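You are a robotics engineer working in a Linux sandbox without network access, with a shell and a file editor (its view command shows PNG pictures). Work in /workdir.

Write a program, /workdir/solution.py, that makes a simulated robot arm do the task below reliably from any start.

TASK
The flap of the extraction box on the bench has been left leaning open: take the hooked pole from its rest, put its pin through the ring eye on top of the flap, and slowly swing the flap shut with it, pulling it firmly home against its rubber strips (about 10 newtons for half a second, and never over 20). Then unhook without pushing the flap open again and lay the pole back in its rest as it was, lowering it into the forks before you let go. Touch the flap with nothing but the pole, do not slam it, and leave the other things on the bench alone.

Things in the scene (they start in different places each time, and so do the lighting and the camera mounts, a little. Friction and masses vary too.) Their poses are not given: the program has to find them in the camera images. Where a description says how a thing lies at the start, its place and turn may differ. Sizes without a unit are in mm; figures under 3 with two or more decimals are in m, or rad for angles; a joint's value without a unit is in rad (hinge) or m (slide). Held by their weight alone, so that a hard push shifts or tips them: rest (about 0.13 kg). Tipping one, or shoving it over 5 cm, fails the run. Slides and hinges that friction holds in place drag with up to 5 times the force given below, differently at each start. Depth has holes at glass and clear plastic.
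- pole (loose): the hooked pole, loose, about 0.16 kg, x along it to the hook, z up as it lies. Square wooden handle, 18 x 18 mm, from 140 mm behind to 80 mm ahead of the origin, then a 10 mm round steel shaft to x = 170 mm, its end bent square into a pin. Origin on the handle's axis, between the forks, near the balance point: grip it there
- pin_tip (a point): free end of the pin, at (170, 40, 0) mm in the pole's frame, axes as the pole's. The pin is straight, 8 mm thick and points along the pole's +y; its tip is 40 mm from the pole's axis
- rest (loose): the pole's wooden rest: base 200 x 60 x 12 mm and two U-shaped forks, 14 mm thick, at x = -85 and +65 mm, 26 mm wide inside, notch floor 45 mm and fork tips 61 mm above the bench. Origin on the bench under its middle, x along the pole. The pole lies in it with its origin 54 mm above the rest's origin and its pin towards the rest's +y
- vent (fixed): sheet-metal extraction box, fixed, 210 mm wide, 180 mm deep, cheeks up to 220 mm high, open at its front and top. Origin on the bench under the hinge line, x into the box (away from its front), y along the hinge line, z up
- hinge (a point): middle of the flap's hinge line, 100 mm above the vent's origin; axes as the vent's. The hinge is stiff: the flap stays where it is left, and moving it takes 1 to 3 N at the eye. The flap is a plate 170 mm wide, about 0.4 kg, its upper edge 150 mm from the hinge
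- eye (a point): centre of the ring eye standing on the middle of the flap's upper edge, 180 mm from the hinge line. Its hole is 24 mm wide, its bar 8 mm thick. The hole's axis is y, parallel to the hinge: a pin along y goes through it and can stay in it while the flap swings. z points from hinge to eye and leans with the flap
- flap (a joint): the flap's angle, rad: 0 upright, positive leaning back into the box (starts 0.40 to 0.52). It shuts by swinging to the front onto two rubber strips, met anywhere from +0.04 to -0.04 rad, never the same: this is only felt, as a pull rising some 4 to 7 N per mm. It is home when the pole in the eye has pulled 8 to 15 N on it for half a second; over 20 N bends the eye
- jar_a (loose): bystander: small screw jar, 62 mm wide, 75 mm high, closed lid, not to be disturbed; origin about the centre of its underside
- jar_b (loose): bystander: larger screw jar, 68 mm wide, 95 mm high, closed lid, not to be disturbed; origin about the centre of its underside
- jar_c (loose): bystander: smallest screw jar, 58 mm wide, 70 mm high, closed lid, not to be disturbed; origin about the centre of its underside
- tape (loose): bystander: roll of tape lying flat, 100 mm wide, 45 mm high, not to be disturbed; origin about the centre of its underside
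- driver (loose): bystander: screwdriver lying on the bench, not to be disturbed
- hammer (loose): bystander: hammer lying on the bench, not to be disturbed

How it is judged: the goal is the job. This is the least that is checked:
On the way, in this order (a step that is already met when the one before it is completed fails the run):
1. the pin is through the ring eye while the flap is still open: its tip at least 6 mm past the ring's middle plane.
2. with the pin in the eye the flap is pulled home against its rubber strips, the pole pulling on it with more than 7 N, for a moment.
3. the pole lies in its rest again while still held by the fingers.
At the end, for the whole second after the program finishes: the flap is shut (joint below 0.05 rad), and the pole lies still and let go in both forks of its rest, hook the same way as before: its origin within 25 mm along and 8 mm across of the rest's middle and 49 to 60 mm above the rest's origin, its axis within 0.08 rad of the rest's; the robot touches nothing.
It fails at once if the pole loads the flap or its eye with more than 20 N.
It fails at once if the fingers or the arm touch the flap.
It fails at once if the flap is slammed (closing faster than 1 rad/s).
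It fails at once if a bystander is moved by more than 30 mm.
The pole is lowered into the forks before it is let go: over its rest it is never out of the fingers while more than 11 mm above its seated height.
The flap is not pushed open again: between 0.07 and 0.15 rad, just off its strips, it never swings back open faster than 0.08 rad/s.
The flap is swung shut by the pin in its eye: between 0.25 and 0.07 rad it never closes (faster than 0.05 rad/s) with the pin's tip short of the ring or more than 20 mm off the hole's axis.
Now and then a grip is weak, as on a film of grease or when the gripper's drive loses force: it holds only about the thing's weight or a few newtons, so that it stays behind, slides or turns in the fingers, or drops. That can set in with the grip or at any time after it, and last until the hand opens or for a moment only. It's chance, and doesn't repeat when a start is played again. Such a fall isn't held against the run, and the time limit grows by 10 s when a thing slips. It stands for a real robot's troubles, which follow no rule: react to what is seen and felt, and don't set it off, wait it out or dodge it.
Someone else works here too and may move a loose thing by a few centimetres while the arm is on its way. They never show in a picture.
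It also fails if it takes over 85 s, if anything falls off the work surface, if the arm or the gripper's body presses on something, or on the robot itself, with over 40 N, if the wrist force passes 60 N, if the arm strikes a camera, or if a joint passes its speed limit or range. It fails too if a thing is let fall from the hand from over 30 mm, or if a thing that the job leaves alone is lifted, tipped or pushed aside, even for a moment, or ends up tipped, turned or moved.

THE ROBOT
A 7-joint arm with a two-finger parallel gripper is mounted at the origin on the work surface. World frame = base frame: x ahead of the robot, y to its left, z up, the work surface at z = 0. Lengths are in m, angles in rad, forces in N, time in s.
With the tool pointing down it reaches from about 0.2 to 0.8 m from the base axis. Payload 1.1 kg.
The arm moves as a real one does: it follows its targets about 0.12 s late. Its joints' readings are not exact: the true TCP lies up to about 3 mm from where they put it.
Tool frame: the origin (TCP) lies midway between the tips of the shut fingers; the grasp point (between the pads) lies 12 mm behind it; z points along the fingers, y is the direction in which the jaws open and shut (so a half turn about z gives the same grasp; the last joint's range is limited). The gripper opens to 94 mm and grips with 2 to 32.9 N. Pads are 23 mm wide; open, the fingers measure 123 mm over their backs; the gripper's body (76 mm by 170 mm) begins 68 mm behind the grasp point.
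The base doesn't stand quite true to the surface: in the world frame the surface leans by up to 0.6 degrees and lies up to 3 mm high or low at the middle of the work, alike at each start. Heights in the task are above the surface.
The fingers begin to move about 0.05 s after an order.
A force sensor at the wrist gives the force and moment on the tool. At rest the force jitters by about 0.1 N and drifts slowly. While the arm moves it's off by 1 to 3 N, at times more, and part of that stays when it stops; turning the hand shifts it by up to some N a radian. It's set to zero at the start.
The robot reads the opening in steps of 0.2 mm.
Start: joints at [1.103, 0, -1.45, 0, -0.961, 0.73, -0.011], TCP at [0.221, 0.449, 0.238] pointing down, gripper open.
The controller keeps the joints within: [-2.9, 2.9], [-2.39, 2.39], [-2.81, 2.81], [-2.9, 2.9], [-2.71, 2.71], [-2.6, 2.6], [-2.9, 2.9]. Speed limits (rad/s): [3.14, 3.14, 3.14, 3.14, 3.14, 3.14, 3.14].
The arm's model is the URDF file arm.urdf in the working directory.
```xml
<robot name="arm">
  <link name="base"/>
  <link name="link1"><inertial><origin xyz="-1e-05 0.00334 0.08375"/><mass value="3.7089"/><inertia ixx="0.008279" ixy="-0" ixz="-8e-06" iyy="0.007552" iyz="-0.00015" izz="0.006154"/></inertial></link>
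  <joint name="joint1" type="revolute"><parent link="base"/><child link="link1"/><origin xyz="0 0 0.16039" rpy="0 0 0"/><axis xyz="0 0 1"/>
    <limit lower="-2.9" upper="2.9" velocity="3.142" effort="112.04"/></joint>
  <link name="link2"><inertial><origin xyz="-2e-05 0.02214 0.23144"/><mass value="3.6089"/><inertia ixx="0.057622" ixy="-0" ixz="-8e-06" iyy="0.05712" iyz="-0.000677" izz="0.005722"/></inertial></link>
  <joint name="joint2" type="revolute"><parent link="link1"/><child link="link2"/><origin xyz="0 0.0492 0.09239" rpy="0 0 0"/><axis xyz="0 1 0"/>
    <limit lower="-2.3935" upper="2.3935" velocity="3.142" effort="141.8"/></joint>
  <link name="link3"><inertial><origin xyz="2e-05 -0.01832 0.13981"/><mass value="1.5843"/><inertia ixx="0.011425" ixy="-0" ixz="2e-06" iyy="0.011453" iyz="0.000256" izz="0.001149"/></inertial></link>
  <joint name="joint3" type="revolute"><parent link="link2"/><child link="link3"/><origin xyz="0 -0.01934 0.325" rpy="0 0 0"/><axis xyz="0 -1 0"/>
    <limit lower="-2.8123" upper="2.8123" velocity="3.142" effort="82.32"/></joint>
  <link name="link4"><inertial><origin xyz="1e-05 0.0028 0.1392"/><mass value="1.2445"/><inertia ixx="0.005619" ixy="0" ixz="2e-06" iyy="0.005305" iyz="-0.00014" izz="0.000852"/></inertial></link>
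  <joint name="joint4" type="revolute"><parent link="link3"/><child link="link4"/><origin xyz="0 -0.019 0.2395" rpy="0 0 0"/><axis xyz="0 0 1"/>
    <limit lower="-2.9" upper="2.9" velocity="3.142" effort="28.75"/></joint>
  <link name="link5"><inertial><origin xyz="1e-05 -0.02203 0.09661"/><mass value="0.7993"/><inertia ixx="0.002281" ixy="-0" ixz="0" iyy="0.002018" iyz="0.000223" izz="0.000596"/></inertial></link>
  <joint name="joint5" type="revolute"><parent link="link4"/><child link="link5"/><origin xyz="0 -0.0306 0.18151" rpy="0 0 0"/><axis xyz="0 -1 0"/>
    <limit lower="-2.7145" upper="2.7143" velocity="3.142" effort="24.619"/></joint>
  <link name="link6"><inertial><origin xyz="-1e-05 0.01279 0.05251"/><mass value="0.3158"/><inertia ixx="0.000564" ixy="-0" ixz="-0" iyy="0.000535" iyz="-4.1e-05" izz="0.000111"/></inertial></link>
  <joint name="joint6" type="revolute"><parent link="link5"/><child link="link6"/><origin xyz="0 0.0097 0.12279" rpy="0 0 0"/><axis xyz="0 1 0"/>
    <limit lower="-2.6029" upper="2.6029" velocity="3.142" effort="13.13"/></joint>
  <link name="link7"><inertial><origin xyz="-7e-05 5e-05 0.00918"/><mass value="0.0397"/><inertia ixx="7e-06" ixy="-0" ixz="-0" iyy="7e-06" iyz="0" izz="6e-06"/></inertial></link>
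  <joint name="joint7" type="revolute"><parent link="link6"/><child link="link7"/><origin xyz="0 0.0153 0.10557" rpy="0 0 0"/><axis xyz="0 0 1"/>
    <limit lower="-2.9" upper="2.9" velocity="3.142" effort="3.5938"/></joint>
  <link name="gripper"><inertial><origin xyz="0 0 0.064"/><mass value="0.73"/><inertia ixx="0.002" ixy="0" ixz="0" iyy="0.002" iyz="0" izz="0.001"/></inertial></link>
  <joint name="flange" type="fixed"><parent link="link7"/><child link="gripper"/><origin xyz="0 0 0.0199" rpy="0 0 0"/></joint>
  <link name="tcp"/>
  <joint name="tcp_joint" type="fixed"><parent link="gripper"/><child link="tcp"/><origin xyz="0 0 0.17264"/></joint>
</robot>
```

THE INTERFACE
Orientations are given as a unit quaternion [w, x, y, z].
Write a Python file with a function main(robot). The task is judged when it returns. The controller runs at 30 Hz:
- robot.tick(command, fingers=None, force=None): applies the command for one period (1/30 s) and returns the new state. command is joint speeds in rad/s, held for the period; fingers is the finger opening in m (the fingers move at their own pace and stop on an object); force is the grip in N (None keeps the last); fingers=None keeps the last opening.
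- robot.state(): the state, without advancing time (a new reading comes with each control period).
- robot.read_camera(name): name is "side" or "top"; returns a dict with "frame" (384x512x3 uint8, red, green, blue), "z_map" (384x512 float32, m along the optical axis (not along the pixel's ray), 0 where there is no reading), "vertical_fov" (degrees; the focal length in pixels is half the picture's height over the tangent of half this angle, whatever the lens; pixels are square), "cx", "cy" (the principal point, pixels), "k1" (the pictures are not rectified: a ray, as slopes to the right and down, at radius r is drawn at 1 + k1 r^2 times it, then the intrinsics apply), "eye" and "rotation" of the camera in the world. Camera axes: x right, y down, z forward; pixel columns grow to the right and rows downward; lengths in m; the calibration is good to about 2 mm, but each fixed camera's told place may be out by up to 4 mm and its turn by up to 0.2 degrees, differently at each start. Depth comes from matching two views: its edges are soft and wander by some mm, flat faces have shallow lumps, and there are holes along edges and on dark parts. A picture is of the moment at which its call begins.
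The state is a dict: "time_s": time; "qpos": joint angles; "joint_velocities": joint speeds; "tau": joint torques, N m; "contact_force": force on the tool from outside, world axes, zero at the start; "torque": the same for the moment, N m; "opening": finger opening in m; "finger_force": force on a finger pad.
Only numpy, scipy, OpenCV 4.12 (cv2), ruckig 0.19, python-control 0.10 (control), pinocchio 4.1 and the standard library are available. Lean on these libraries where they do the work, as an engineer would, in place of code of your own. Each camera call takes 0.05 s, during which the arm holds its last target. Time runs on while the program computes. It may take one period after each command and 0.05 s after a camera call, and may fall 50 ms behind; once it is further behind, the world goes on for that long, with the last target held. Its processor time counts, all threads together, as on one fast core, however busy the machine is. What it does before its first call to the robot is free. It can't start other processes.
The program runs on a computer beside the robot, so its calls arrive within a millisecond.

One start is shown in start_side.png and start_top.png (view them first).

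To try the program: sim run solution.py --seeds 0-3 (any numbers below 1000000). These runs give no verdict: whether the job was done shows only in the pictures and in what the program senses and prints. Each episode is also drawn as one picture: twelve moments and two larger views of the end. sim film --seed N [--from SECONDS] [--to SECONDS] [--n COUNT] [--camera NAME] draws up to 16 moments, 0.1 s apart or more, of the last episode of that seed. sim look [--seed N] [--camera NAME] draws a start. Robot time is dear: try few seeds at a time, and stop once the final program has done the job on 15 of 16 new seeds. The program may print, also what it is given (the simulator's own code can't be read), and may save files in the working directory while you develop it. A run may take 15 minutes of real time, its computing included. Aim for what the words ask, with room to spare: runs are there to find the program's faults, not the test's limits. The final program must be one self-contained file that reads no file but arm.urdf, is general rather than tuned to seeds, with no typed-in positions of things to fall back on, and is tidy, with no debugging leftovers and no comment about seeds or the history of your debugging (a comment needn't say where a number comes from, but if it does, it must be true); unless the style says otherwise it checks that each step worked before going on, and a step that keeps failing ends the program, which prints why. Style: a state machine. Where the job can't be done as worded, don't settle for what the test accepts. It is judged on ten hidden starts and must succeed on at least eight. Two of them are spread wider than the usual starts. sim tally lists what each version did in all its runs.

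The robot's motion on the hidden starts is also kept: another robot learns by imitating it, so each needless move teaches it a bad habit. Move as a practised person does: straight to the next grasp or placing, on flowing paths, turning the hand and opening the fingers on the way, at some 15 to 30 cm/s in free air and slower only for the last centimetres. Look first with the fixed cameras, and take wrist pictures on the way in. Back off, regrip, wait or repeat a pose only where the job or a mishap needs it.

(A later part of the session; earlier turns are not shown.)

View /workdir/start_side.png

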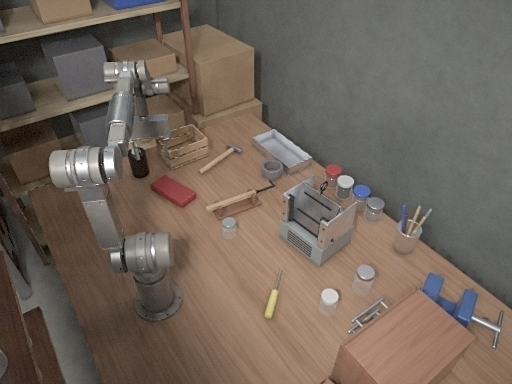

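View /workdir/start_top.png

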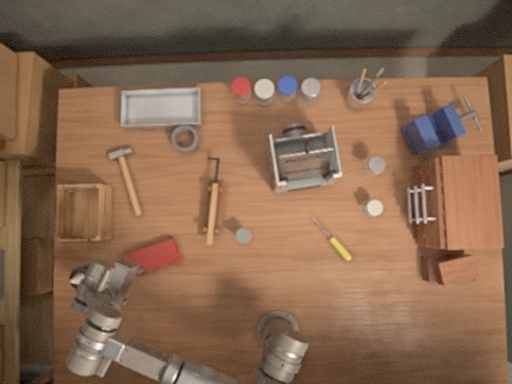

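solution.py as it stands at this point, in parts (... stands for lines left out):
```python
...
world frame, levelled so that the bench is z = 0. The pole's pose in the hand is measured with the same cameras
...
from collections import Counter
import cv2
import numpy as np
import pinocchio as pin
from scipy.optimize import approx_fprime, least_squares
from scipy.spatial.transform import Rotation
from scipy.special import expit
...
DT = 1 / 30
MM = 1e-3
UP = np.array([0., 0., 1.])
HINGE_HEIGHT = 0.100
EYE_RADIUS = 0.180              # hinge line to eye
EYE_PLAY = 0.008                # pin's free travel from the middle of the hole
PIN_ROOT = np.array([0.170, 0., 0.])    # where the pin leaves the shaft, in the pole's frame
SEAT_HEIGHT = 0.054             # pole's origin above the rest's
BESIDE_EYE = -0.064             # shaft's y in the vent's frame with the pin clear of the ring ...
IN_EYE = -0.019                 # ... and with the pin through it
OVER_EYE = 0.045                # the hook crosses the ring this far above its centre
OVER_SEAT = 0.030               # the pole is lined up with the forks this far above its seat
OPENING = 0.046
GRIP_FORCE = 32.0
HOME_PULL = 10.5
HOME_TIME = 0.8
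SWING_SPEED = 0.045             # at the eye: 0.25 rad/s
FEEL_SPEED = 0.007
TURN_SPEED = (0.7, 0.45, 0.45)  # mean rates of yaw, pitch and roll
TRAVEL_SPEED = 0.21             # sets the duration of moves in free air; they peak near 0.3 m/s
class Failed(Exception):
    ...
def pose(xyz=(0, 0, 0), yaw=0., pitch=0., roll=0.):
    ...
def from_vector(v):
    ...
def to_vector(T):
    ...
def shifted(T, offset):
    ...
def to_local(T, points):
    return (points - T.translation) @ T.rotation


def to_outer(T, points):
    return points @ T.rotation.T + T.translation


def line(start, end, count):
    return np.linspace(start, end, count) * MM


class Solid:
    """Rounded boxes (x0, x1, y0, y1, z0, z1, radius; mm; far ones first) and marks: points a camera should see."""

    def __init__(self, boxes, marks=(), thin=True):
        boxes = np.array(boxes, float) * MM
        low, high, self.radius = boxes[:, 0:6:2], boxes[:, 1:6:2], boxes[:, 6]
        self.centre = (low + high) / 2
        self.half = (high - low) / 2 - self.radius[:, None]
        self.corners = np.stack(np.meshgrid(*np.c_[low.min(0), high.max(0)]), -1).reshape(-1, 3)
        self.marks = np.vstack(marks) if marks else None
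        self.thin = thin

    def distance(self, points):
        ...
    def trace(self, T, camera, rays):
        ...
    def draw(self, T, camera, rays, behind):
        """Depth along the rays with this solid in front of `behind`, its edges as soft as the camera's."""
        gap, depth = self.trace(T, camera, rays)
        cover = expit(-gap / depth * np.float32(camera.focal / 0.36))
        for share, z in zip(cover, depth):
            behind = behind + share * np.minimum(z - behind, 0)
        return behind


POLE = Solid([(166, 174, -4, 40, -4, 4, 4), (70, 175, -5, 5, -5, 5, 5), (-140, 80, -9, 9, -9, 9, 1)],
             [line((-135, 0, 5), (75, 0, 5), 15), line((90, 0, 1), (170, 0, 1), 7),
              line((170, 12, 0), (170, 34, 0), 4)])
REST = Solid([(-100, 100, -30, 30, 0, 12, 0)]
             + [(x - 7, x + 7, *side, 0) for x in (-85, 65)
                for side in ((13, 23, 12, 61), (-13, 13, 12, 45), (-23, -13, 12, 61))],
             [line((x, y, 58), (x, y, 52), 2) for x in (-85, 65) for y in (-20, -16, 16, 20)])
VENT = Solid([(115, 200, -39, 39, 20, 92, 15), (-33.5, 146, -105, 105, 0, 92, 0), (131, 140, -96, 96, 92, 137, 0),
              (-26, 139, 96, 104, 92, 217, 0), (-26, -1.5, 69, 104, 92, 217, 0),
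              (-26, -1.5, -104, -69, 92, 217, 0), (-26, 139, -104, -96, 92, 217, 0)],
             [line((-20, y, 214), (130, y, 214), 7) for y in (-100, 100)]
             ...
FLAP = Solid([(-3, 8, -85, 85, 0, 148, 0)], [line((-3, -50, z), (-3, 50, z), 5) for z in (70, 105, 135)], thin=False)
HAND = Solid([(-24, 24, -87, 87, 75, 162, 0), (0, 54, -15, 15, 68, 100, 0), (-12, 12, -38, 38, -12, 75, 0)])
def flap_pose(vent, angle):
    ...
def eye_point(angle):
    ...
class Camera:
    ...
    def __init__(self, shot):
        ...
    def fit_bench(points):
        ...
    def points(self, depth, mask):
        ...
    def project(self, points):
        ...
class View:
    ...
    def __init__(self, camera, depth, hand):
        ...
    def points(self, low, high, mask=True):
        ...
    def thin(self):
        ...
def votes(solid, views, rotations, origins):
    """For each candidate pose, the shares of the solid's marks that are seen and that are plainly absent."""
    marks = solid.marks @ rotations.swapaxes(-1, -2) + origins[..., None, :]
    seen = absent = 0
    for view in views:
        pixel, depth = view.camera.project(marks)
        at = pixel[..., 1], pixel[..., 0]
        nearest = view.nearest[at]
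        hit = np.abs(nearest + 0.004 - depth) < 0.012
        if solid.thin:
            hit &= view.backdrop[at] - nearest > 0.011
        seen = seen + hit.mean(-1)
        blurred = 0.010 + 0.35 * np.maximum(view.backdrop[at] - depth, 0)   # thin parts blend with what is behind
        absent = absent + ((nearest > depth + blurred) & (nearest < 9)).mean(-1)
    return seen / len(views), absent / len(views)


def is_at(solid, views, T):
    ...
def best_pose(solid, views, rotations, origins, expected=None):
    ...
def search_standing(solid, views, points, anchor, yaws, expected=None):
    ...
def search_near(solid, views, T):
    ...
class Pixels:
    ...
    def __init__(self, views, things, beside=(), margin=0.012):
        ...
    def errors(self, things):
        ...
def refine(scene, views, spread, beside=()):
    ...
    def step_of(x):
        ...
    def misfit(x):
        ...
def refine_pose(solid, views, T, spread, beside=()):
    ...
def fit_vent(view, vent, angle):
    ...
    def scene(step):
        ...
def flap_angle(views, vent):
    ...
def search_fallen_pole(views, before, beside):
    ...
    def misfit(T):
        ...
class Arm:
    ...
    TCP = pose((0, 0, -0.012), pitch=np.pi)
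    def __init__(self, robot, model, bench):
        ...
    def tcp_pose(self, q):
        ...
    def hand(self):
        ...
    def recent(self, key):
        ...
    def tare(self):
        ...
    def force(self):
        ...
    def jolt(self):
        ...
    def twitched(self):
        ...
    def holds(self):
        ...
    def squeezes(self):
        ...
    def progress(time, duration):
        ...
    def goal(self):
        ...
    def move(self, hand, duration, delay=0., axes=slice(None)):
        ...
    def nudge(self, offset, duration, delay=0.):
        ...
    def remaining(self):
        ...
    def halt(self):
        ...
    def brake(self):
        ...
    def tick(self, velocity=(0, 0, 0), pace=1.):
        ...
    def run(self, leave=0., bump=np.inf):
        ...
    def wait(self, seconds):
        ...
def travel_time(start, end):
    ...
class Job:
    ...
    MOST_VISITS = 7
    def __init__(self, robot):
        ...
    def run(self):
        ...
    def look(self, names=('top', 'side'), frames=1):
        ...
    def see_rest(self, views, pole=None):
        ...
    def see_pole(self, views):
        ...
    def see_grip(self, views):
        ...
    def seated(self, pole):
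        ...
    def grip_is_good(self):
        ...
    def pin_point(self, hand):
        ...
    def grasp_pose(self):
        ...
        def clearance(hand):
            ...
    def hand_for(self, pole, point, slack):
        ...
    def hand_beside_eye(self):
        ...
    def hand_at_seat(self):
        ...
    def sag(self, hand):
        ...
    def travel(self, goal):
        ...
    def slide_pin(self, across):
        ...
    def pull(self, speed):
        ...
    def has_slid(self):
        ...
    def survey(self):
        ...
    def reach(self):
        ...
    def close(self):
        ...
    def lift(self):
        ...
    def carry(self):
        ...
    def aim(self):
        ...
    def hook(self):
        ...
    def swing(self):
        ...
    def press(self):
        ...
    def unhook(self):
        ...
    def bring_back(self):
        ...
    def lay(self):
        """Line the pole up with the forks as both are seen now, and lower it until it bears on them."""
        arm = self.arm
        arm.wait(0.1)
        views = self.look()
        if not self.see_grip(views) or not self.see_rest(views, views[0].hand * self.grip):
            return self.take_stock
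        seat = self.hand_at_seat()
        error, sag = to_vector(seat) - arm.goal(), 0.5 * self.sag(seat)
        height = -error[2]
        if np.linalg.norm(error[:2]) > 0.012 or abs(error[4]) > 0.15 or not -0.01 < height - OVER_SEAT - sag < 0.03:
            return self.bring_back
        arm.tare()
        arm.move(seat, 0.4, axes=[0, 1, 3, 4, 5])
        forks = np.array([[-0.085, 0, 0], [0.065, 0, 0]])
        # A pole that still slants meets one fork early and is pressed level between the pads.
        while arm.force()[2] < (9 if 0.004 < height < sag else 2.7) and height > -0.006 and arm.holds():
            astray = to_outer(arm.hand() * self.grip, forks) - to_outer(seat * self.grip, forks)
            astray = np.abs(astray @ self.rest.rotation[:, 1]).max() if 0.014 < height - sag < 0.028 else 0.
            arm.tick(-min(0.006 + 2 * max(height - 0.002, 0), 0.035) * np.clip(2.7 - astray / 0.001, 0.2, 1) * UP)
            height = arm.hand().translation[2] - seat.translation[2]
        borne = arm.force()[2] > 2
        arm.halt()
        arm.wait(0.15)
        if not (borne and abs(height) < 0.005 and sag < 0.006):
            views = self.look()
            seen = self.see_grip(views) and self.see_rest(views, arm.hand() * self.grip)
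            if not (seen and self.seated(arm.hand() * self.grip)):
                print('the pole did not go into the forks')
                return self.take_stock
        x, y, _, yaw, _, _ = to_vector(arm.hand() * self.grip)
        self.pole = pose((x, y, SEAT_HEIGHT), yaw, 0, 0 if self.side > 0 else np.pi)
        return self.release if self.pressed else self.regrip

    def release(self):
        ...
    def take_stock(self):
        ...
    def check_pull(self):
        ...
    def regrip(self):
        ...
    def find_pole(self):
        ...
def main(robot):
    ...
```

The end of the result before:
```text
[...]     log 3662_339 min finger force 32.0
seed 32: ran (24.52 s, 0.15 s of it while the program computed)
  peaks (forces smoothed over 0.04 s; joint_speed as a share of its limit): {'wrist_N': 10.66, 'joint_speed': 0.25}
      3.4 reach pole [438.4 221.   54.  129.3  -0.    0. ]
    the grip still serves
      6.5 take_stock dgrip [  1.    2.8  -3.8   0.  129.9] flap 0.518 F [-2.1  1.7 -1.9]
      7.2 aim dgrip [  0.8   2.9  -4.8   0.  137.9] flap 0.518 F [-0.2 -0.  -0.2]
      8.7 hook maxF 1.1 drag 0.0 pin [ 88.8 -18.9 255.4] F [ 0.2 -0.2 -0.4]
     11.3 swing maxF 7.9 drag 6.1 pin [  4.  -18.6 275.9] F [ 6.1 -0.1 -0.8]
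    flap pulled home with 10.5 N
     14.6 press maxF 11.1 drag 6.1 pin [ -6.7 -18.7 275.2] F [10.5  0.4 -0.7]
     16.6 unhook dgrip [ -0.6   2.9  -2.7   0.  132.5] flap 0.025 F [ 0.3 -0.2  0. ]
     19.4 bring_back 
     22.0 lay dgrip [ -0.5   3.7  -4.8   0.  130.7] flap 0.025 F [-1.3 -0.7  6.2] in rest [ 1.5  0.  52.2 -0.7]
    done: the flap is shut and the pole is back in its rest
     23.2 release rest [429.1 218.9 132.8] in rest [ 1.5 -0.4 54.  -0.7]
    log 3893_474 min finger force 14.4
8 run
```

```bash
cd /workdir; python3 - <<'E'
s=open('solution.py').read()
def R(a,b):
    global s
    assert s.count(a)==1,a
    s=s.replace(a,b)
R("""def line(start, end, count):
    return np.linspace(start, end, count) * MM
""","""def line(start, end, count, sunk=0):
    \"\"\"A row of marks (mm) that lie `sunk` under the surface.\"\"\"
    return np.linspace((*start, sunk), (*end, sunk), count) * MM
""")
R("""        self.marks = np.vstack(marks) if marks else None
""","""        marks = np.vstack([np.empty((0, 4)), *marks])
        self.marks, self.sunk = marks[:, :3], marks[:, 3]
""")
R("line((-135, 0, 5), (75, 0, 5), 15), line((90, 0, 1), (170, 0, 1), 7)","line((-135, 0, 0), (75, 0, 0), 15, 5), line((90, 0, 0), (170, 0, 0), 7)")
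R("""        at = pixel[..., 1], pixel[..., 0]
""","""        at, depth = (pixel[..., 1], pixel[..., 0]), depth - solid.sunk
""")
R("""        if not self.see_grip(views) or not self.see_rest(views, views[0].hand * self.grip):
            return self.take_stock
        seat""","""        seen = self.see_grip(views) and self.see_rest(views, views[0].hand * self.grip)
        if not arm.holds() or not seen and self.grip_is_good():     # unseen a second time, it is laid by feel
            return self.take_stock
        seat""")
open('solution.py','w').write(s)
E
sed -i 's/shots\[:60\]/shots[:40]/' dev/mk.py
python3 - <<'E'
import pickle,glob,numpy as np,os
for f in sorted(glob.glob('data/r*.pkl'),key=os.path.getmtime)[-8:]:
    L=[l for l in pickle.load(open(f,'rb'))['log'] if l['tag']=='swing']
    i=next(i for i,l in enumerate(L) if np.linalg.norm((l['contact_force']-l['zero'])[:2])>1.5); print(round(np.linalg.norm(L[i]['h'][:2]-L[0]['h'][:2])*1e3,1),end=' ')
E
echo; cat solution.py; awk 'length>120' solution.py; python3 -m pyflakes solution.py
```

```text
11.2 10.1 12.7 12.7 10.1 11.9 9.8 9.4 
"""Shut the extraction box's flap with the hooked pole and lay the pole back in its rest.

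Things are located by fitting rendered models to the two depth cameras. All poses are in the bench frame: the
world frame, levelled so that the bench is z = 0. The pole's pose in the hand is measured with the same cameras
as the eye and the rest, so that camera and arm errors cancel. Job, at the end, is the state machine.
"""
from collections import Counter

import cv2
import numpy as np
import pinocchio as pin
from scipy.optimize import approx_fprime, least_squares
from scipy.spatial.transform import Rotation
from scipy.special import expit

cv2.setNumThreads(1)

DT = 1 / 30
MM = 1e-3
UP = np.array([0., 0., 1.])

HINGE_HEIGHT = 0.100
EYE_RADIUS = 0.180              # hinge line to eye
EYE_PLAY = 0.008                # pin's free travel from the middle of the hole
PIN_ROOT = np.array([0.170, 0., 0.])    # where the pin leaves the shaft, in the pole's frame
SEAT_HEIGHT = 0.054             # pole's origin above the rest's
BESIDE_EYE = -0.064             # shaft's y in the vent's frame with the pin clear of the ring ...
IN_EYE = -0.019                 # ... and with the pin through it
OVER_EYE = 0.045                # the hook crosses the ring this far above its centre
OVER_SEAT = 0.030               # the pole is lined up with the forks this far above its seat

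OPENING = 0.046
GRIP_FORCE = 32.0
HOME_PULL = 10.5
HOME_TIME = 0.8
SWING_SPEED = 0.045             # at the eye: 0.25 rad/s
FEEL_SPEED = 0.007
TURN_SPEED = (0.7, 0.45, 0.45)  # mean rates of yaw, pitch and roll
TRAVEL_SPEED = 0.21             # sets the duration of moves in free air; they peak near 0.3 m/s


class Failed(Exception):
    """The job can't go on; the message says why."""


# ---------------------------------------------------------------------------------------------------- geometry

def pose(xyz=(0, 0, 0), yaw=0., pitch=0., roll=0.):
    return pin.SE3(pin.rpy.rpyToMatrix(float(roll), float(pitch), float(yaw)), np.array(xyz, float))


def from_vector(v):
    """Pose from (x, y, z, yaw, pitch, roll)."""
    return pose(v[:3], *v[3:6])


def to_vector(T):
    return np.r_[T.translation, pin.rpy.matrixToRpy(T.rotation)[::-1]]


def shifted(T, offset):
    return pin.SE3(T.rotation, T.translation + offset)


def to_local(T, points):
    return (points - T.translation) @ T.rotation


def to_outer(T, points):
    return points @ T.rotation.T + T.translation


def line(start, end, count, sunk=0):
    """A row of marks (mm) that lie `sunk` under the surface."""
    return np.linspace((*start, sunk), (*end, sunk), count) * MM


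class Solid:
    """Rounded boxes (x0, x1, y0, y1, z0, z1, radius; mm; far ones first) and marks: points a camera should see."""

    def __init__(self, boxes, marks=(), thin=True):
        boxes = np.array(boxes, float) * MM
        low, high, self.radius = boxes[:, 0:6:2], boxes[:, 1:6:2], boxes[:, 6]
        self.centre = (low + high) / 2
        self.half = (high - low) / 2 - self.radius[:, None]
        self.corners = np.stack(np.meshgrid(*np.c_[low.min(0), high.max(0)]), -1).reshape(-1, 3)
        marks = np.vstack([np.empty((0, 4)), *marks])
        self.marks, self.sunk = marks[:, :3], marks[:, 3]
        self.thin = thin

    def distance(self, points):
        q = np.abs(points[:, None] - self.centre) - self.half
        return (np.linalg.norm(np.maximum(q, 0), axis=2) + np.minimum(q.max(2), 0) - self.radius).min(1)

    def trace(self, T, camera, rays):
        """Per box and ray: how far outside the box's outline the ray passes, and the depth at which it does."""
        eye = T.actInv(camera.pose)
        d = (eye.rotation @ rays.T + 1e-9).astype('f4')[:, None]
        o = (eye.translation - self.centre).T.astype('f4')[..., None]
        h, r = self.half.T.astype('f4')[..., None], self.radius.astype('f4')[:, None]
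        a, b, size = [1, 2, 0], [2, 0, 1], np.abs(d)
        gap = (np.abs(o[a] * d[b] - o[b] * d[a]) - h[a] * size[b] - h[b] * size[a]) / np.hypot(d[a], d[b])
        h = h + 0.75 * r
        entry = (-o / d - h / size).max(0)
        depth = ((np.clip(o + entry * d, -h, h) - o) * d).sum(0) / (d * d).sum(0)
        return gap.max(0) - r, depth

    def draw(self, T, camera, rays, behind):
        """Depth along the rays with this solid in front of `behind`, its edges as soft as the camera's."""
        gap, depth = self.trace(T, camera, rays)
        cover = expit(-gap / depth * np.float32(camera.focal / 0.36))
        for share, z in zip(cover, depth):
            behind = behind + share * np.minimum(z - behind, 0)
        return behind


POLE = Solid([(166, 174, -4, 40, -4, 4, 4), (70, 175, -5, 5, -5, 5, 5), (-140, 80, -9, 9, -9, 9, 1)],
             [line((-135, 0, 0), (75, 0, 0), 15, 5), line((90, 0, 0), (170, 0, 0), 7),
              line((170, 12, 0), (170, 34, 0), 4)])
REST = Solid([(-100, 100, -30, 30, 0, 12, 0)]
             + [(x - 7, x + 7, *side, 0) for x in (-85, 65)
                for side in ((13, 23, 12, 61), (-13, 13, 12, 45), (-23, -13, 12, 61))],
             [line((x, y, 58), (x, y, 52), 2) for x in (-85, 65) for y in (-20, -16, 16, 20)])
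VENT = Solid([(115, 200, -39, 39, 20, 92, 15), (-33.5, 146, -105, 105, 0, 92, 0), (131, 140, -96, 96, 92, 137, 0),
              (-26, 139, 96, 104, 92, 217, 0), (-26, -1.5, 69, 104, 92, 217, 0),
              (-26, -1.5, -104, -69, 92, 217, 0), (-26, 139, -104, -96, 92, 217, 0)],
             [line((-20, y, 214), (130, y, 214), 7) for y in (-100, 100)]
             + [line((x, -55, z), (x, 55, z), 4) for x, z in ((-22, 92), (20, 147), (52, 212))], thin=False)
FLAP = Solid([(-3, 8, -85, 85, 0, 148, 0)], [line((-3, -50, z), (-3, 50, z), 5) for z in (70, 105, 135)], thin=False)
HAND = Solid([(-24, 24, -87, 87, 75, 162, 0), (0, 54, -15, 15, 68, 100, 0), (-12, 12, -38, 38, -12, 75, 0)])


def flap_pose(vent, angle):
    return vent * pose((0, 0, HINGE_HEIGHT), pitch=angle)


def eye_point(angle):
    """The eye's centre in the vent's frame."""
    return np.array([EYE_RADIUS * np.sin(angle), 0, HINGE_HEIGHT + EYE_RADIUS * np.cos(angle)])


# ------------------------------------------------------------------------------------------------------ vision

class Camera:
    """A fixed camera. Its pose is in the bench frame; `bench` is the bench's pose in the world as it sees it."""

    def __init__(self, shot):
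        depth = shot['z_map']
        self.focal = depth.shape[0] / 2 / np.tan(np.radians(shot['vertical_fov']) / 2)
        self.principal, self.k1 = np.array([shot['cx'], shot['cy']]), shot['k1']
        self.last_pixel = np.array(depth.shape[::-1]) - 1
        drawn = (np.dstack(np.indices(depth.shape)[::-1]) - self.principal) / self.focal
        square = (drawn * drawn).sum(2, keepdims=True)
        scale = np.ones_like(square)
        for _ in range(4):
            scale = 1 + self.k1 * square / scale ** 2
        self.rays = np.dstack([drawn / scale, np.ones(depth.shape)])
        self.pose = pin.SE3(Rotation.from_quat(np.roll(shot['rotation'], -1)).as_matrix(), np.array(shot['eye']))
        self.bench = self.fit_bench(self.points(depth, depth > 0)[::5])
        self.pose = self.bench.actInv(self.pose)
        self.bench_depth = -self.pose.translation[2] / np.minimum(self.rays @ self.pose.rotation[2], -0.05)

    @staticmethod
    def fit_bench(points):
        reach = np.hypot(points[:, 0], points[:, 1])
        points = points[(points[:, 0] > 0.15) & (reach < 0.8) & (np.abs(points[:, 2]) < 0.025)]
        terms, level = np.c_[points[:, :2], np.ones(len(points))], np.ones(len(points), bool)
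        for tolerance in (0.010, 0.007, 0.006, 0.006):
            plane = np.linalg.lstsq(terms[level], points[level, 2], rcond=None)[0]
            level = np.abs(terms @ plane - points[:, 2]) < tolerance
        return pose((0, 0, plane[2]), pitch=-plane[0], roll=plane[1])

    def points(self, depth, mask):
        return to_outer(self.pose, self.rays[mask] * depth[mask, None])

    def project(self, points):
        """Nearest pixels (column, row), kept inside the picture, and depths of the points."""
        p = to_local(self.pose, points)
        slope = p[..., :2] / p[..., 2:]
        pixel = slope * (1 + self.k1 * (slope * slope).sum(-1, keepdims=True)) * self.focal + self.principal
        return np.clip(np.rint(pixel).astype(int), 0, self.last_pixel), p[..., 2]


class View:
    """One depth picture, with the hand's pose at its moment."""

    def __init__(self, camera, depth, hand):
        self.camera, self.depth, self.hand = camera, depth, hand
        block = np.ones((3, 3), 'u1')
        self.nearest = cv2.erode(np.where(depth > 0, depth, np.float32(9)), block)
        self.noise = 0.003 + 0.12 * np.maximum(cv2.dilate(depth, block) - self.nearest, 0)
        # The backdrop is the picture with thin things, and whatever lies flat on the bench, taken out.
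        closed = cv2.morphologyEx(depth, cv2.MORPH_CLOSE, np.ones((13, 13), 'u1')) - 0.004
        self.backdrop = np.where(np.abs(closed - camera.bench_depth) < 0.025, camera.bench_depth, closed)

    def points(self, low, high, mask=True):
        """What is seen within the arm's reach between two heights."""
        p = self.camera.points(self.depth, (self.depth > 0) & mask)
        return p[(p[:, 2] > low) & (p[:, 2] < high) & (p[:, 0] > 0.1) & (np.hypot(p[:, 0], p[:, 1]) < 0.9)]

    def thin(self):
        return self.backdrop - self.depth > 0.012


def votes(solid, views, rotations, origins):
    """For each candidate pose, the shares of the solid's marks that are seen and that are plainly absent."""
    marks = solid.marks @ rotations.swapaxes(-1, -2) + origins[..., None, :]
    seen = absent = 0
    for view in views:
        pixel, depth = view.camera.project(marks)
        at, depth = (pixel[..., 1], pixel[..., 0]), depth - solid.sunk
        nearest = view.nearest[at]
        hit = np.abs(nearest + 0.004 - depth) < 0.012
        if solid.thin:
            hit &= view.backdrop[at] - nearest > 0.011
        seen = seen + hit.mean(-1)
        blurred = 0.010 + 0.35 * np.maximum(view.backdrop[at] - depth, 0)   # thin parts blend with what is behind
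        absent = absent + ((nearest > depth + blurred) & (nearest < 9)).mean(-1)
    return seen / len(views), absent / len(views)


def is_at(solid, views, T):
    seen, absent = votes(solid, views, T.rotation, T.translation)
    return seen > 0.22 and absent < 0.3 * seen


def best_pose(solid, views, rotations, origins, expected=None):
    """The best supported of the candidate poses (the arrays broadcast); near-ties go to the one nearest `expected`."""
    seen, absent = votes(solid, views, rotations, origins)
    score = seen - absent
    if expected is not None:
        score -= np.linalg.norm(origins - expected.translation, axis=-1)
        score -= 0.1 * np.linalg.norm(rotations[..., 0] - expected.rotation[:, 0], axis=-1)
    best = np.unravel_index(np.argmax(score), score.shape)
    return pin.SE3(np.broadcast_to(rotations, score.shape + (3, 3))[best].copy(),
                   np.broadcast_to(origins, score.shape + (3,))[best].copy())


def search_standing(solid, views, points, anchor, yaws, expected=None):
    """Best level pose of a solid whose point `anchor` lies over one of the points, at the anchor's height."""
    cells = np.unique(np.rint(points[:, :2] / 0.007), axis=0) * 0.007
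    if not len(cells):
        raise Failed('nothing is seen where a thing of the job should be')
    rotations = Rotation.from_euler('z', yaws[:, None]).as_matrix()[:, None]
    origins = np.c_[cells, np.full(len(cells), anchor[2])] - rotations @ np.array([anchor[0], anchor[1], 0])
    return best_pose(solid, views, rotations, origins, expected)


def search_near(solid, views, T):
    """Best level pose of a solid that may have been shifted some centimetres from T."""
    x, y, z, yaw = to_vector(T)[:4]
    grid = np.arange(-12, 13) * 0.006
    points = np.stack(np.meshgrid(x + grid, y + grid), -1).reshape(-1, 2)
    return search_standing(solid, views, points, (0, 0, z), yaw + np.arange(-5, 6) * 0.06, T)


class Pixels:
    """The pixels on and around some things, each a (solid, pose), to compare trial poses with."""

    def __init__(self, views, things, beside=(), margin=0.012):
        bulky = not things[0][0].thin
        self.samples = []
        for view in views:
            camera = view.camera
            outline = camera.project(np.vstack([to_outer(T, solid.corners) for solid, T in things]))[0]
            pad = round(margin * camera.focal) + 1
            (u0, v0), (u1, v1) = np.maximum(outline.min(0) - pad, 0), outline.max(0) + pad
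            area = np.s_[v0:v1:1 + bulky, u0:u1:1 + bulky]
            rays, depth = camera.rays[area].reshape(-1, 3), view.depth[area].ravel()
            gap = np.vstack([solid.trace(T, camera, rays)[0] for solid, T in things]).min(0)
            use = (gap < margin) & (depth > 0)
            behind = (camera.bench_depth if bulky else view.backdrop)[area].ravel()[use]
            for solid, T in beside:
                behind = solid.draw(T, camera, rays[use], behind)
            self.samples.append((camera, rays[use], depth[use], behind, view.noise[area].ravel()[use]))

    def errors(self, things):
        errors = []
        for camera, rays, depth, drawn, noise in self.samples:
            for solid, T in things:
                drawn = solid.draw(T, camera, rays, drawn)
            errors.append((drawn - depth) / noise)
        return np.concatenate(errors)


def refine(scene, views, spread, beside=()):
    """The step that fits `scene(step)`, a list of (solid, pose), to the views.

    `spread` is how far each element of the step, laid out like pose vectors, may be expected to go; zero keeps
    it fixed. `beside` lists known things that lie close by."""
    spread = np.array(spread, float)
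    free = spread > 0
    unit = np.where(np.arange(len(spread)) % 6 < 3, 0.001, 0.006)[free]
    pixels = Pixels(views, scene(0 * spread), beside)

    def step_of(x):
        step = 0 * spread
        step[free] = x * unit
        return step

    def misfit(x):
        return np.r_[x * unit / spread[free], pixels.errors(scene(step_of(x)))]

    limit = 3 * spread[free] / unit
    return step_of(least_squares(misfit, 0 * limit, lambda x: approx_fprime(x, misfit, 0.25), (-limit, limit),
                                 'dogbox', loss='soft_l1', x_scale=5., ftol=1e-3, max_nfev=8).x)


def refine_pose(solid, views, T, spread, beside=()):
    return T * from_vector(refine(lambda step: [(solid, T * from_vector(step))], views, spread, beside))


def fit_vent(view, vent, angle):
    """The vent's pose and the flap's angle as one camera sees them."""
    def scene(step):
        T = vent * from_vector(step)
        return [(FLAP, flap_pose(T, angle + step[10])), (VENT, T)]

    for _ in range(2):
        step = refine(scene, [view], [0.02, 0.02, 0, 0.1, 0, 0, 0, 0, 0, 0, 0.1])
        vent, angle = vent * from_vector(step), angle + step[10]
< truncated lines 323-671 >
... Returns the pull and the eye's x."""
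        arm, axes = self.arm, self.vent.rotation
        x = self.pin_point(from_vector(arm.target))[0] + EYE_PLAY
        taut = self.pin_point(arm.hand())[0] + EYE_PLAY < eye_point(self.angle)[0]
        slope = x / np.sqrt(EYE_RADIUS ** 2 - x * x) if taut else 0.
        arm.tick(axes @ [-speed, 0, speed * slope + 0.0015 * arm.force()[2]])
        return arm.force() @ axes[:, 0], self.pin_point(arm.hand())[0] + EYE_PLAY

    def has_slid(self):
        """Look whether the pole has slid out through the fingers since it was last measured."""
        before = self.grip
        seen = self.see_grip(self.look(['top']))
        slide, self.grip = before.actInv(self.grip).translation[0], before
        return not seen or abs(slide) > 0.007

    # ---- the usual states

    def survey(self):
        top, side = views = self.first_views = self.look(frames=2)
        benches = [to_vector(view.camera.bench) for view in views]
        self.arm = Arm(self.robot, self.model, from_vector(np.mean(benches, axis=0)))
        self.start = self.arm.hand()
        yaws = np.arange(-1, 1.01, 0.05)
        vent = search_standing(VENT, [top], top.points(0.205, 0.22), (0.052, 0, 0), yaws[::2])
        fits = [fit_vent(view, vent, 0.46) for view in views]
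        eyes = [to_outer(T, eye_point(angle)) for T, angle in fits]
        offset = (eyes[1] - eyes[0]) * [0.5, 0.5, 0]
        if np.linalg.norm(offset) > 0.012 or not is_at(FLAP, [top], flap_pose(*fits[0])):
            raise Failed('the extraction box is not found')
        # Both cameras are moved halfway, so that they agree on where the eye is.
        top.camera.pose, side.camera.pose = shifted(top.camera.pose, offset), shifted(side.camera.pose, -offset)
        self.vent, self.angle = shifted(fits[0][0], offset), fits[0][1]

        pole = search_standing(POLE, [top], top.points(0.055, 0.07, top.thin()), (0, 0, SEAT_HEIGHT), yaws)
        under = pose((0, 0, -SEAT_HEIGHT))
        self.pole = refine_pose(POLE, views, pole, [0.02, 0.01, 0, 0.05, 0, 0], [(REST, pole * under)])
        self.rest = self.pole * under
        if not is_at(POLE, views, self.pole) or not self.see_rest(views, self.pole):
            raise Failed('the pole is not found in its rest')
        return self.reach

    def reach(self):
        """Bring the open hand round the handle, looking again on the way down in case the pole was moved."""
        arm, grasp, level = self.arm, self.grasp_pose(), [0, 1, 3, 4, 5]
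        arm.fingers = OPENING
        duration = travel_time(arm.hand(), grasp)
        arm.move(grasp, duration, axes=level)
        arm.move(shifted(grasp, 0.045 * UP), 0.85 * duration, (0.3 if self.seated(self.pole) else 0.7) * duration)
        if not arm.run(0.4, bump=7) or not self.see_pole(self.look()):
            arm.brake()
            return self.find_pole
        grasp = self.grasp_pose()
        error = np.linalg.norm((to_vector(grasp) - arm.goal())[:2])
        arm.move(grasp, 0.45 + 6 * error, axes=level)
        arm.move(grasp, 0.8, delay=0.05 + 8 * error)
        if not arm.run(bump=5) and arm.hand().translation[2] > grasp.translation[2] + 0.006:
            print('the fingers met something on the way down')
            return self.find_pole
        return self.close

    def close(self):
        arm = self.arm
        arm.fingers = 0.
        for _ in range(20):
            arm.tick()
            if arm.state['finger_force'] > 1 and np.ptp(arm.recent('opening')[-4:]) < 0.0005:
                break
        if not arm.holds():
            print('the fingers closed on nothing')
            return self.find_pole
        x, _, z, _, pitch, roll = to_vector(arm.hand().actInv(self.pole))
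        self.side, self.doubts = 1 if np.cos(roll) > 0 else -1, 0
        # The pads centre and square the handle.
        self.grip = self.first_grip = pose((x, 0, z), 0, pitch, 0 if self.side > 0 else np.pi)
        return self.lift

    def lift(self):
        """Start straight up and see that the pole comes along; if it lags, set it down and take hold afresh."""
        arm, grasp = self.arm, from_vector(self.arm.goal())
        rise = eye_point(self.angle)[2] + OVER_EYE - self.pole.translation[2]
        arm.nudge(rise * UP, 0.4 + rise / TRAVEL_SPEED)
        onward = self.bring_back if self.pressed else self.carry
        while arm.hand().translation[2] < grasp.translation[2] + 0.025 and arm.squeezes():
            arm.tick()
        if arm.squeezes():
            views = self.look(['top'])
            if is_at(POLE, views, views[0].hand * self.grip):
                return onward
        arm.brake()
        arm.wait(0.15)
        if not arm.holds():
            print('the pole stayed behind')
            return self.find_pole
        if arm.squeezes() and self.see_grip(self.look()) and self.grip_is_good():
            return onward
        print('the grip is weak')
        arm.move(grasp, 0.3 + 12 * (arm.goal()[2] - grasp.translation[2]))
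        arm.run(bump=8)
        return self.regrip

    def carry(self):
        return self.aim if self.travel(shifted(self.hand_beside_eye(), 0.012 * UP)) else self.take_stock

    def aim(self):
        """Measure the pin against the ring and start it towards the hole's axis."""
        arm = self.arm
        arm.wait(0.1)
        if not self.see_grip(self.look(frames=2)) or not self.grip_is_good():
            return self.take_stock
        beside = self.hand_beside_eye()
        error = to_vector(beside) - arm.goal()
        if np.linalg.norm(error[:3]) > 0.03 or error[2] > 0.002:
            return self.carry
        arm.tare()
        arm.move(beside, 0.55)
        return self.hook

    def hook(self):
        arm = self.arm
        if self.slide_pin(IN_EYE):
            return self.swing
        print('the pin did not go into the eye')
        arm.nudge((self.side * BESIDE_EYE - self.pin_point(arm.hand())[1]) * self.vent.rotation[:, 1], 0.6)
        arm.run()
        self.angle = flap_angle(self.look(), self.vent)
        return self.carry

    def swing(self):
        """Swing the flap until just short of the strips. The pole is looked at once, and whenever the pull sags."""
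        arm = self.arm
        eye = looked = self.pin_point(arm.hand())[0] + EYE_PLAY
        pulls, sound, speed = [], None, 0.
        while eye > 0.012:
            speed = min(speed + 0.1 * DT, SWING_SPEED, FEEL_SPEED + 2.5 * max(eye - 0.014, 0))
            pull, eye = self.pull(speed)
            pulls.append(pull)
            self.drag = np.median(pulls[-5:])
            if np.linalg.norm(arm.force()) > 16 or not arm.holds():
                return self.check_pull
            due = looked - eye > 0.02 if sound is None else looked - eye > 0.008 and self.drag < 0.75 * sound
            if due:
                if self.has_slid() or sound is None and max(pulls) < 1:
                    return self.check_pull
                looked, sound = eye, self.drag
        return self.press

    def press(self):
        """Feel for the strips and hold the flap against them."""
        wanted, held = np.clip(self.drag + 3, HOME_PULL, 14), 0.
        pulls = [self.arm.force() @ self.vent.rotation[:, 0]] * 4
        for _ in range(round(12 / DT)):
            coming = pulls[-1] + 1.5 * (pulls[-1] - pulls[-4])      # the pull when the arm has caught up
            pull, eye = self.pull(np.clip(0.0013 * (wanted - coming), -FEEL_SPEED, FEEL_SPEED))
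            pulls.append(pull)
            held = held + DT if abs(pull - wanted) < 1.3 else 0.
            if held > HOME_TIME:
                print(f'flap pulled home with {pull:.1f} N')
                self.pressed = True
                return self.unhook
            if eye < -0.019 or pull < min(max(pulls), wanted) - 3 or not self.arm.holds():
                break
        return self.check_pull

    def unhook(self):
        """Ease the pin back to the middle of the hole, draw it out sideways and see that the flap is shut."""
        arm = self.arm
        arm.halt()
        arm.nudge(EYE_PLAY * self.vent.rotation[:, 0], 0.6)
        arm.run(0.2)
        for _ in range(3):
            arm.wait(0.2)
            if self.slide_pin(BESIDE_EYE) or not arm.holds():
                break
            force = arm.force() @ self.vent.rotation * [1, 0, 1]
            arm.nudge(self.vent.rotation @ np.clip(0.001 * force, -0.003, 0.003), 0.3)
        else:
            raise Failed('the pin does not come out of the eye')
        views = self.look()
        self.see_rest(views)
        self.angle = flap_angle(views, self.vent)
        if self.pressed and self.angle > 0.07:
            print('the flap is not shut')
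            self.pressed = False
        if not self.see_grip(views):
            return self.take_stock
        return self.carry if not self.pressed and self.grip_is_good() else self.bring_back

    def bring_back(self):
        seat = self.hand_at_seat()
        height = OVER_SEAT + 0.5 * self.sag(seat)
        if not self.grip_is_good() and self.arm.goal()[2] > 0.2:
            height = 0.11           # a loose pole may hang lower by the time it gets there
        return self.lay if self.travel(shifted(seat, height * UP)) else self.take_stock

    def lay(self):
        """Line the pole up with the forks as both are seen now, and lower it until it bears on them."""
        arm = self.arm
        arm.wait(0.1)
        views = self.look()
        seen = self.see_grip(views) and self.see_rest(views, views[0].hand * self.grip)
        if not arm.holds() or not seen and self.grip_is_good():     # unseen a second time, it is laid by feel
            return self.take_stock
        seat = self.hand_at_seat()
        error, sag = to_vector(seat) - arm.goal(), 0.5 * self.sag(seat)
        height = -error[2]
        if np.linalg.norm(error[:2]) > 0.012 or abs(error[4]) > 0.15 or not -0.01 < height - OVER_SEAT - sag < 0.03:
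            return self.bring_back
        arm.tare()
        arm.move(seat, 0.4, axes=[0, 1, 3, 4, 5])
        forks = np.array([[-0.085, 0, 0], [0.065, 0, 0]])
        # A pole that still slants meets one fork early and is pressed level between the pads.
        while arm.force()[2] < (9 if 0.004 < height < sag else 2.7) and height > -0.006 and arm.holds():
            astray = to_outer(arm.hand() * self.grip, forks) - to_outer(seat * self.grip, forks)
            astray = np.abs(astray @ self.rest.rotation[:, 1]).max() if 0.014 < height - sag < 0.028 else 0.
            arm.tick(-min(0.006 + 2 * max(height - 0.002, 0), 0.035) * np.clip(2.7 - astray / 0.001, 0.2, 1) * UP)
            height = arm.hand().translation[2] - seat.translation[2]
        borne = arm.force()[2] > 2
        arm.halt()
        arm.wait(0.15)
        if not (borne and abs(height) < 0.005 and sag < 0.006):
            views = self.look()
            seen = self.see_grip(views) and self.see_rest(views, arm.hand() * self.grip)
            if not (seen and self.seated(arm.hand() * self.grip)):
                print('the pole did not go into the forks')
                return self.take_stock
        x, y, _, yaw, _, _ = to_vector(arm.hand() * self.grip)
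        self.pole = pose((x, y, SEAT_HEIGHT), yaw, 0, 0 if self.side > 0 else np.pi)
        return self.release if self.pressed else self.regrip

    def release(self):
        """Let go, rise clear and see that the pole lies in its rest."""
        arm = self.arm
        arm.fingers = OPENING
        arm.wait(0.25)
        arm.nudge(0.08 * UP, 0.8)
        arm.run()
        views = self.look()
        if not (self.see_pole(views) and self.see_rest(views, self.pole) and self.seated(self.pole)):
            print('the pole does not lie properly in its rest')
            return self.find_pole
        if self.side < 0:
            raise Failed('the flap is shut, but the pole turned over in a fall and lies with its pin the other way')
        print('done: the flap is shut and the pole is back in its rest')
        return None

    # ---- states after a mishap

    def take_stock(self):
        """See what the hand holds, and how."""
        self.arm.wait(0.15)
        seen = self.see_grip(self.look(frames=2))
        self.arm.wait(0.1)
        if not self.arm.holds():
            print('the pole has left the fingers')
            return self.find_pole
        if not seen or not self.arm.squeezes():
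            self.doubts += 2
        print('the grip still serves' if self.grip_is_good() else 'the grip has gone bad')
        return self.carry if self.grip_is_good() and not self.pressed else self.bring_back

    def check_pull(self):
        """The pull went wrong. Pull on if the pin is in the eye and the grip still serves, else unhook."""
        self.arm.halt()
        self.arm.wait(0.2)
        views = self.look(frames=2)
        if not self.arm.holds():
            return self.take_stock
        self.see_grip(views)
        self.doubts += 1 if self.arm.squeezes() else 2
        self.angle = flap_angle(views, self.vent)
        print(f'the pull faltered with the flap at {self.angle:.2f} rad')
        x, _, z = self.pin_point(self.arm.hand()) - eye_point(self.angle)
        return self.swing if np.hypot(x, z) < 0.014 and self.grip_is_good() else self.unhook

    def regrip(self):
        """With the pole set down, open the hand and take hold afresh."""
        arm = self.arm
        arm.fingers = OPENING
        arm.wait(0.3)
        if not self.see_pole(self.look()):
            return self.find_pole
        grasp = self.grasp_pose()
        arm.move(grasp, travel_time(arm.hand(), grasp))
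        return self.close if arm.run(bump=6) else self.find_pole

    def find_pole(self):
        """Open the hand, raise it and look for the pole; if it is hidden, draw the arm aside and look again."""
        arm = self.arm
        arm.fingers = OPENING
        arm.wait(0.2)
        for height, aside in ((0.12, False), (0.32, False), (0.32, True)):
            rise = height - arm.goal()[2]
            if rise > 0:
                arm.nudge(rise * UP, 0.4 + rise / TRAVEL_SPEED)
            if aside:
                arm.move(self.start, travel_time(arm.hand(), self.start), axes=[0, 1, 3, 4, 5])
            arm.run()
            views = self.look(frames=2)
            if self.see_pole(views):
                break
            self.see_rest(views)
            pole = search_fallen_pole(views, self.first_views, [(REST, self.rest)]) if height > 0.3 else None
            if pole is not None:
                self.pole = pole
                break
        else:
            raise Failed('the pole is not found')
        if abs(self.pole.rotation[2, 2]) < 0.7:
            raise Failed('the pole has fallen on its side or end, and cannot be used as it would be gripped')
        self.angle = flap_angle(views, self.vent)
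        return self.reach


def main(robot):
    try:
        Job(robot).run()
    except Failed as reason:
        print(f'stopped: {reason}')
```

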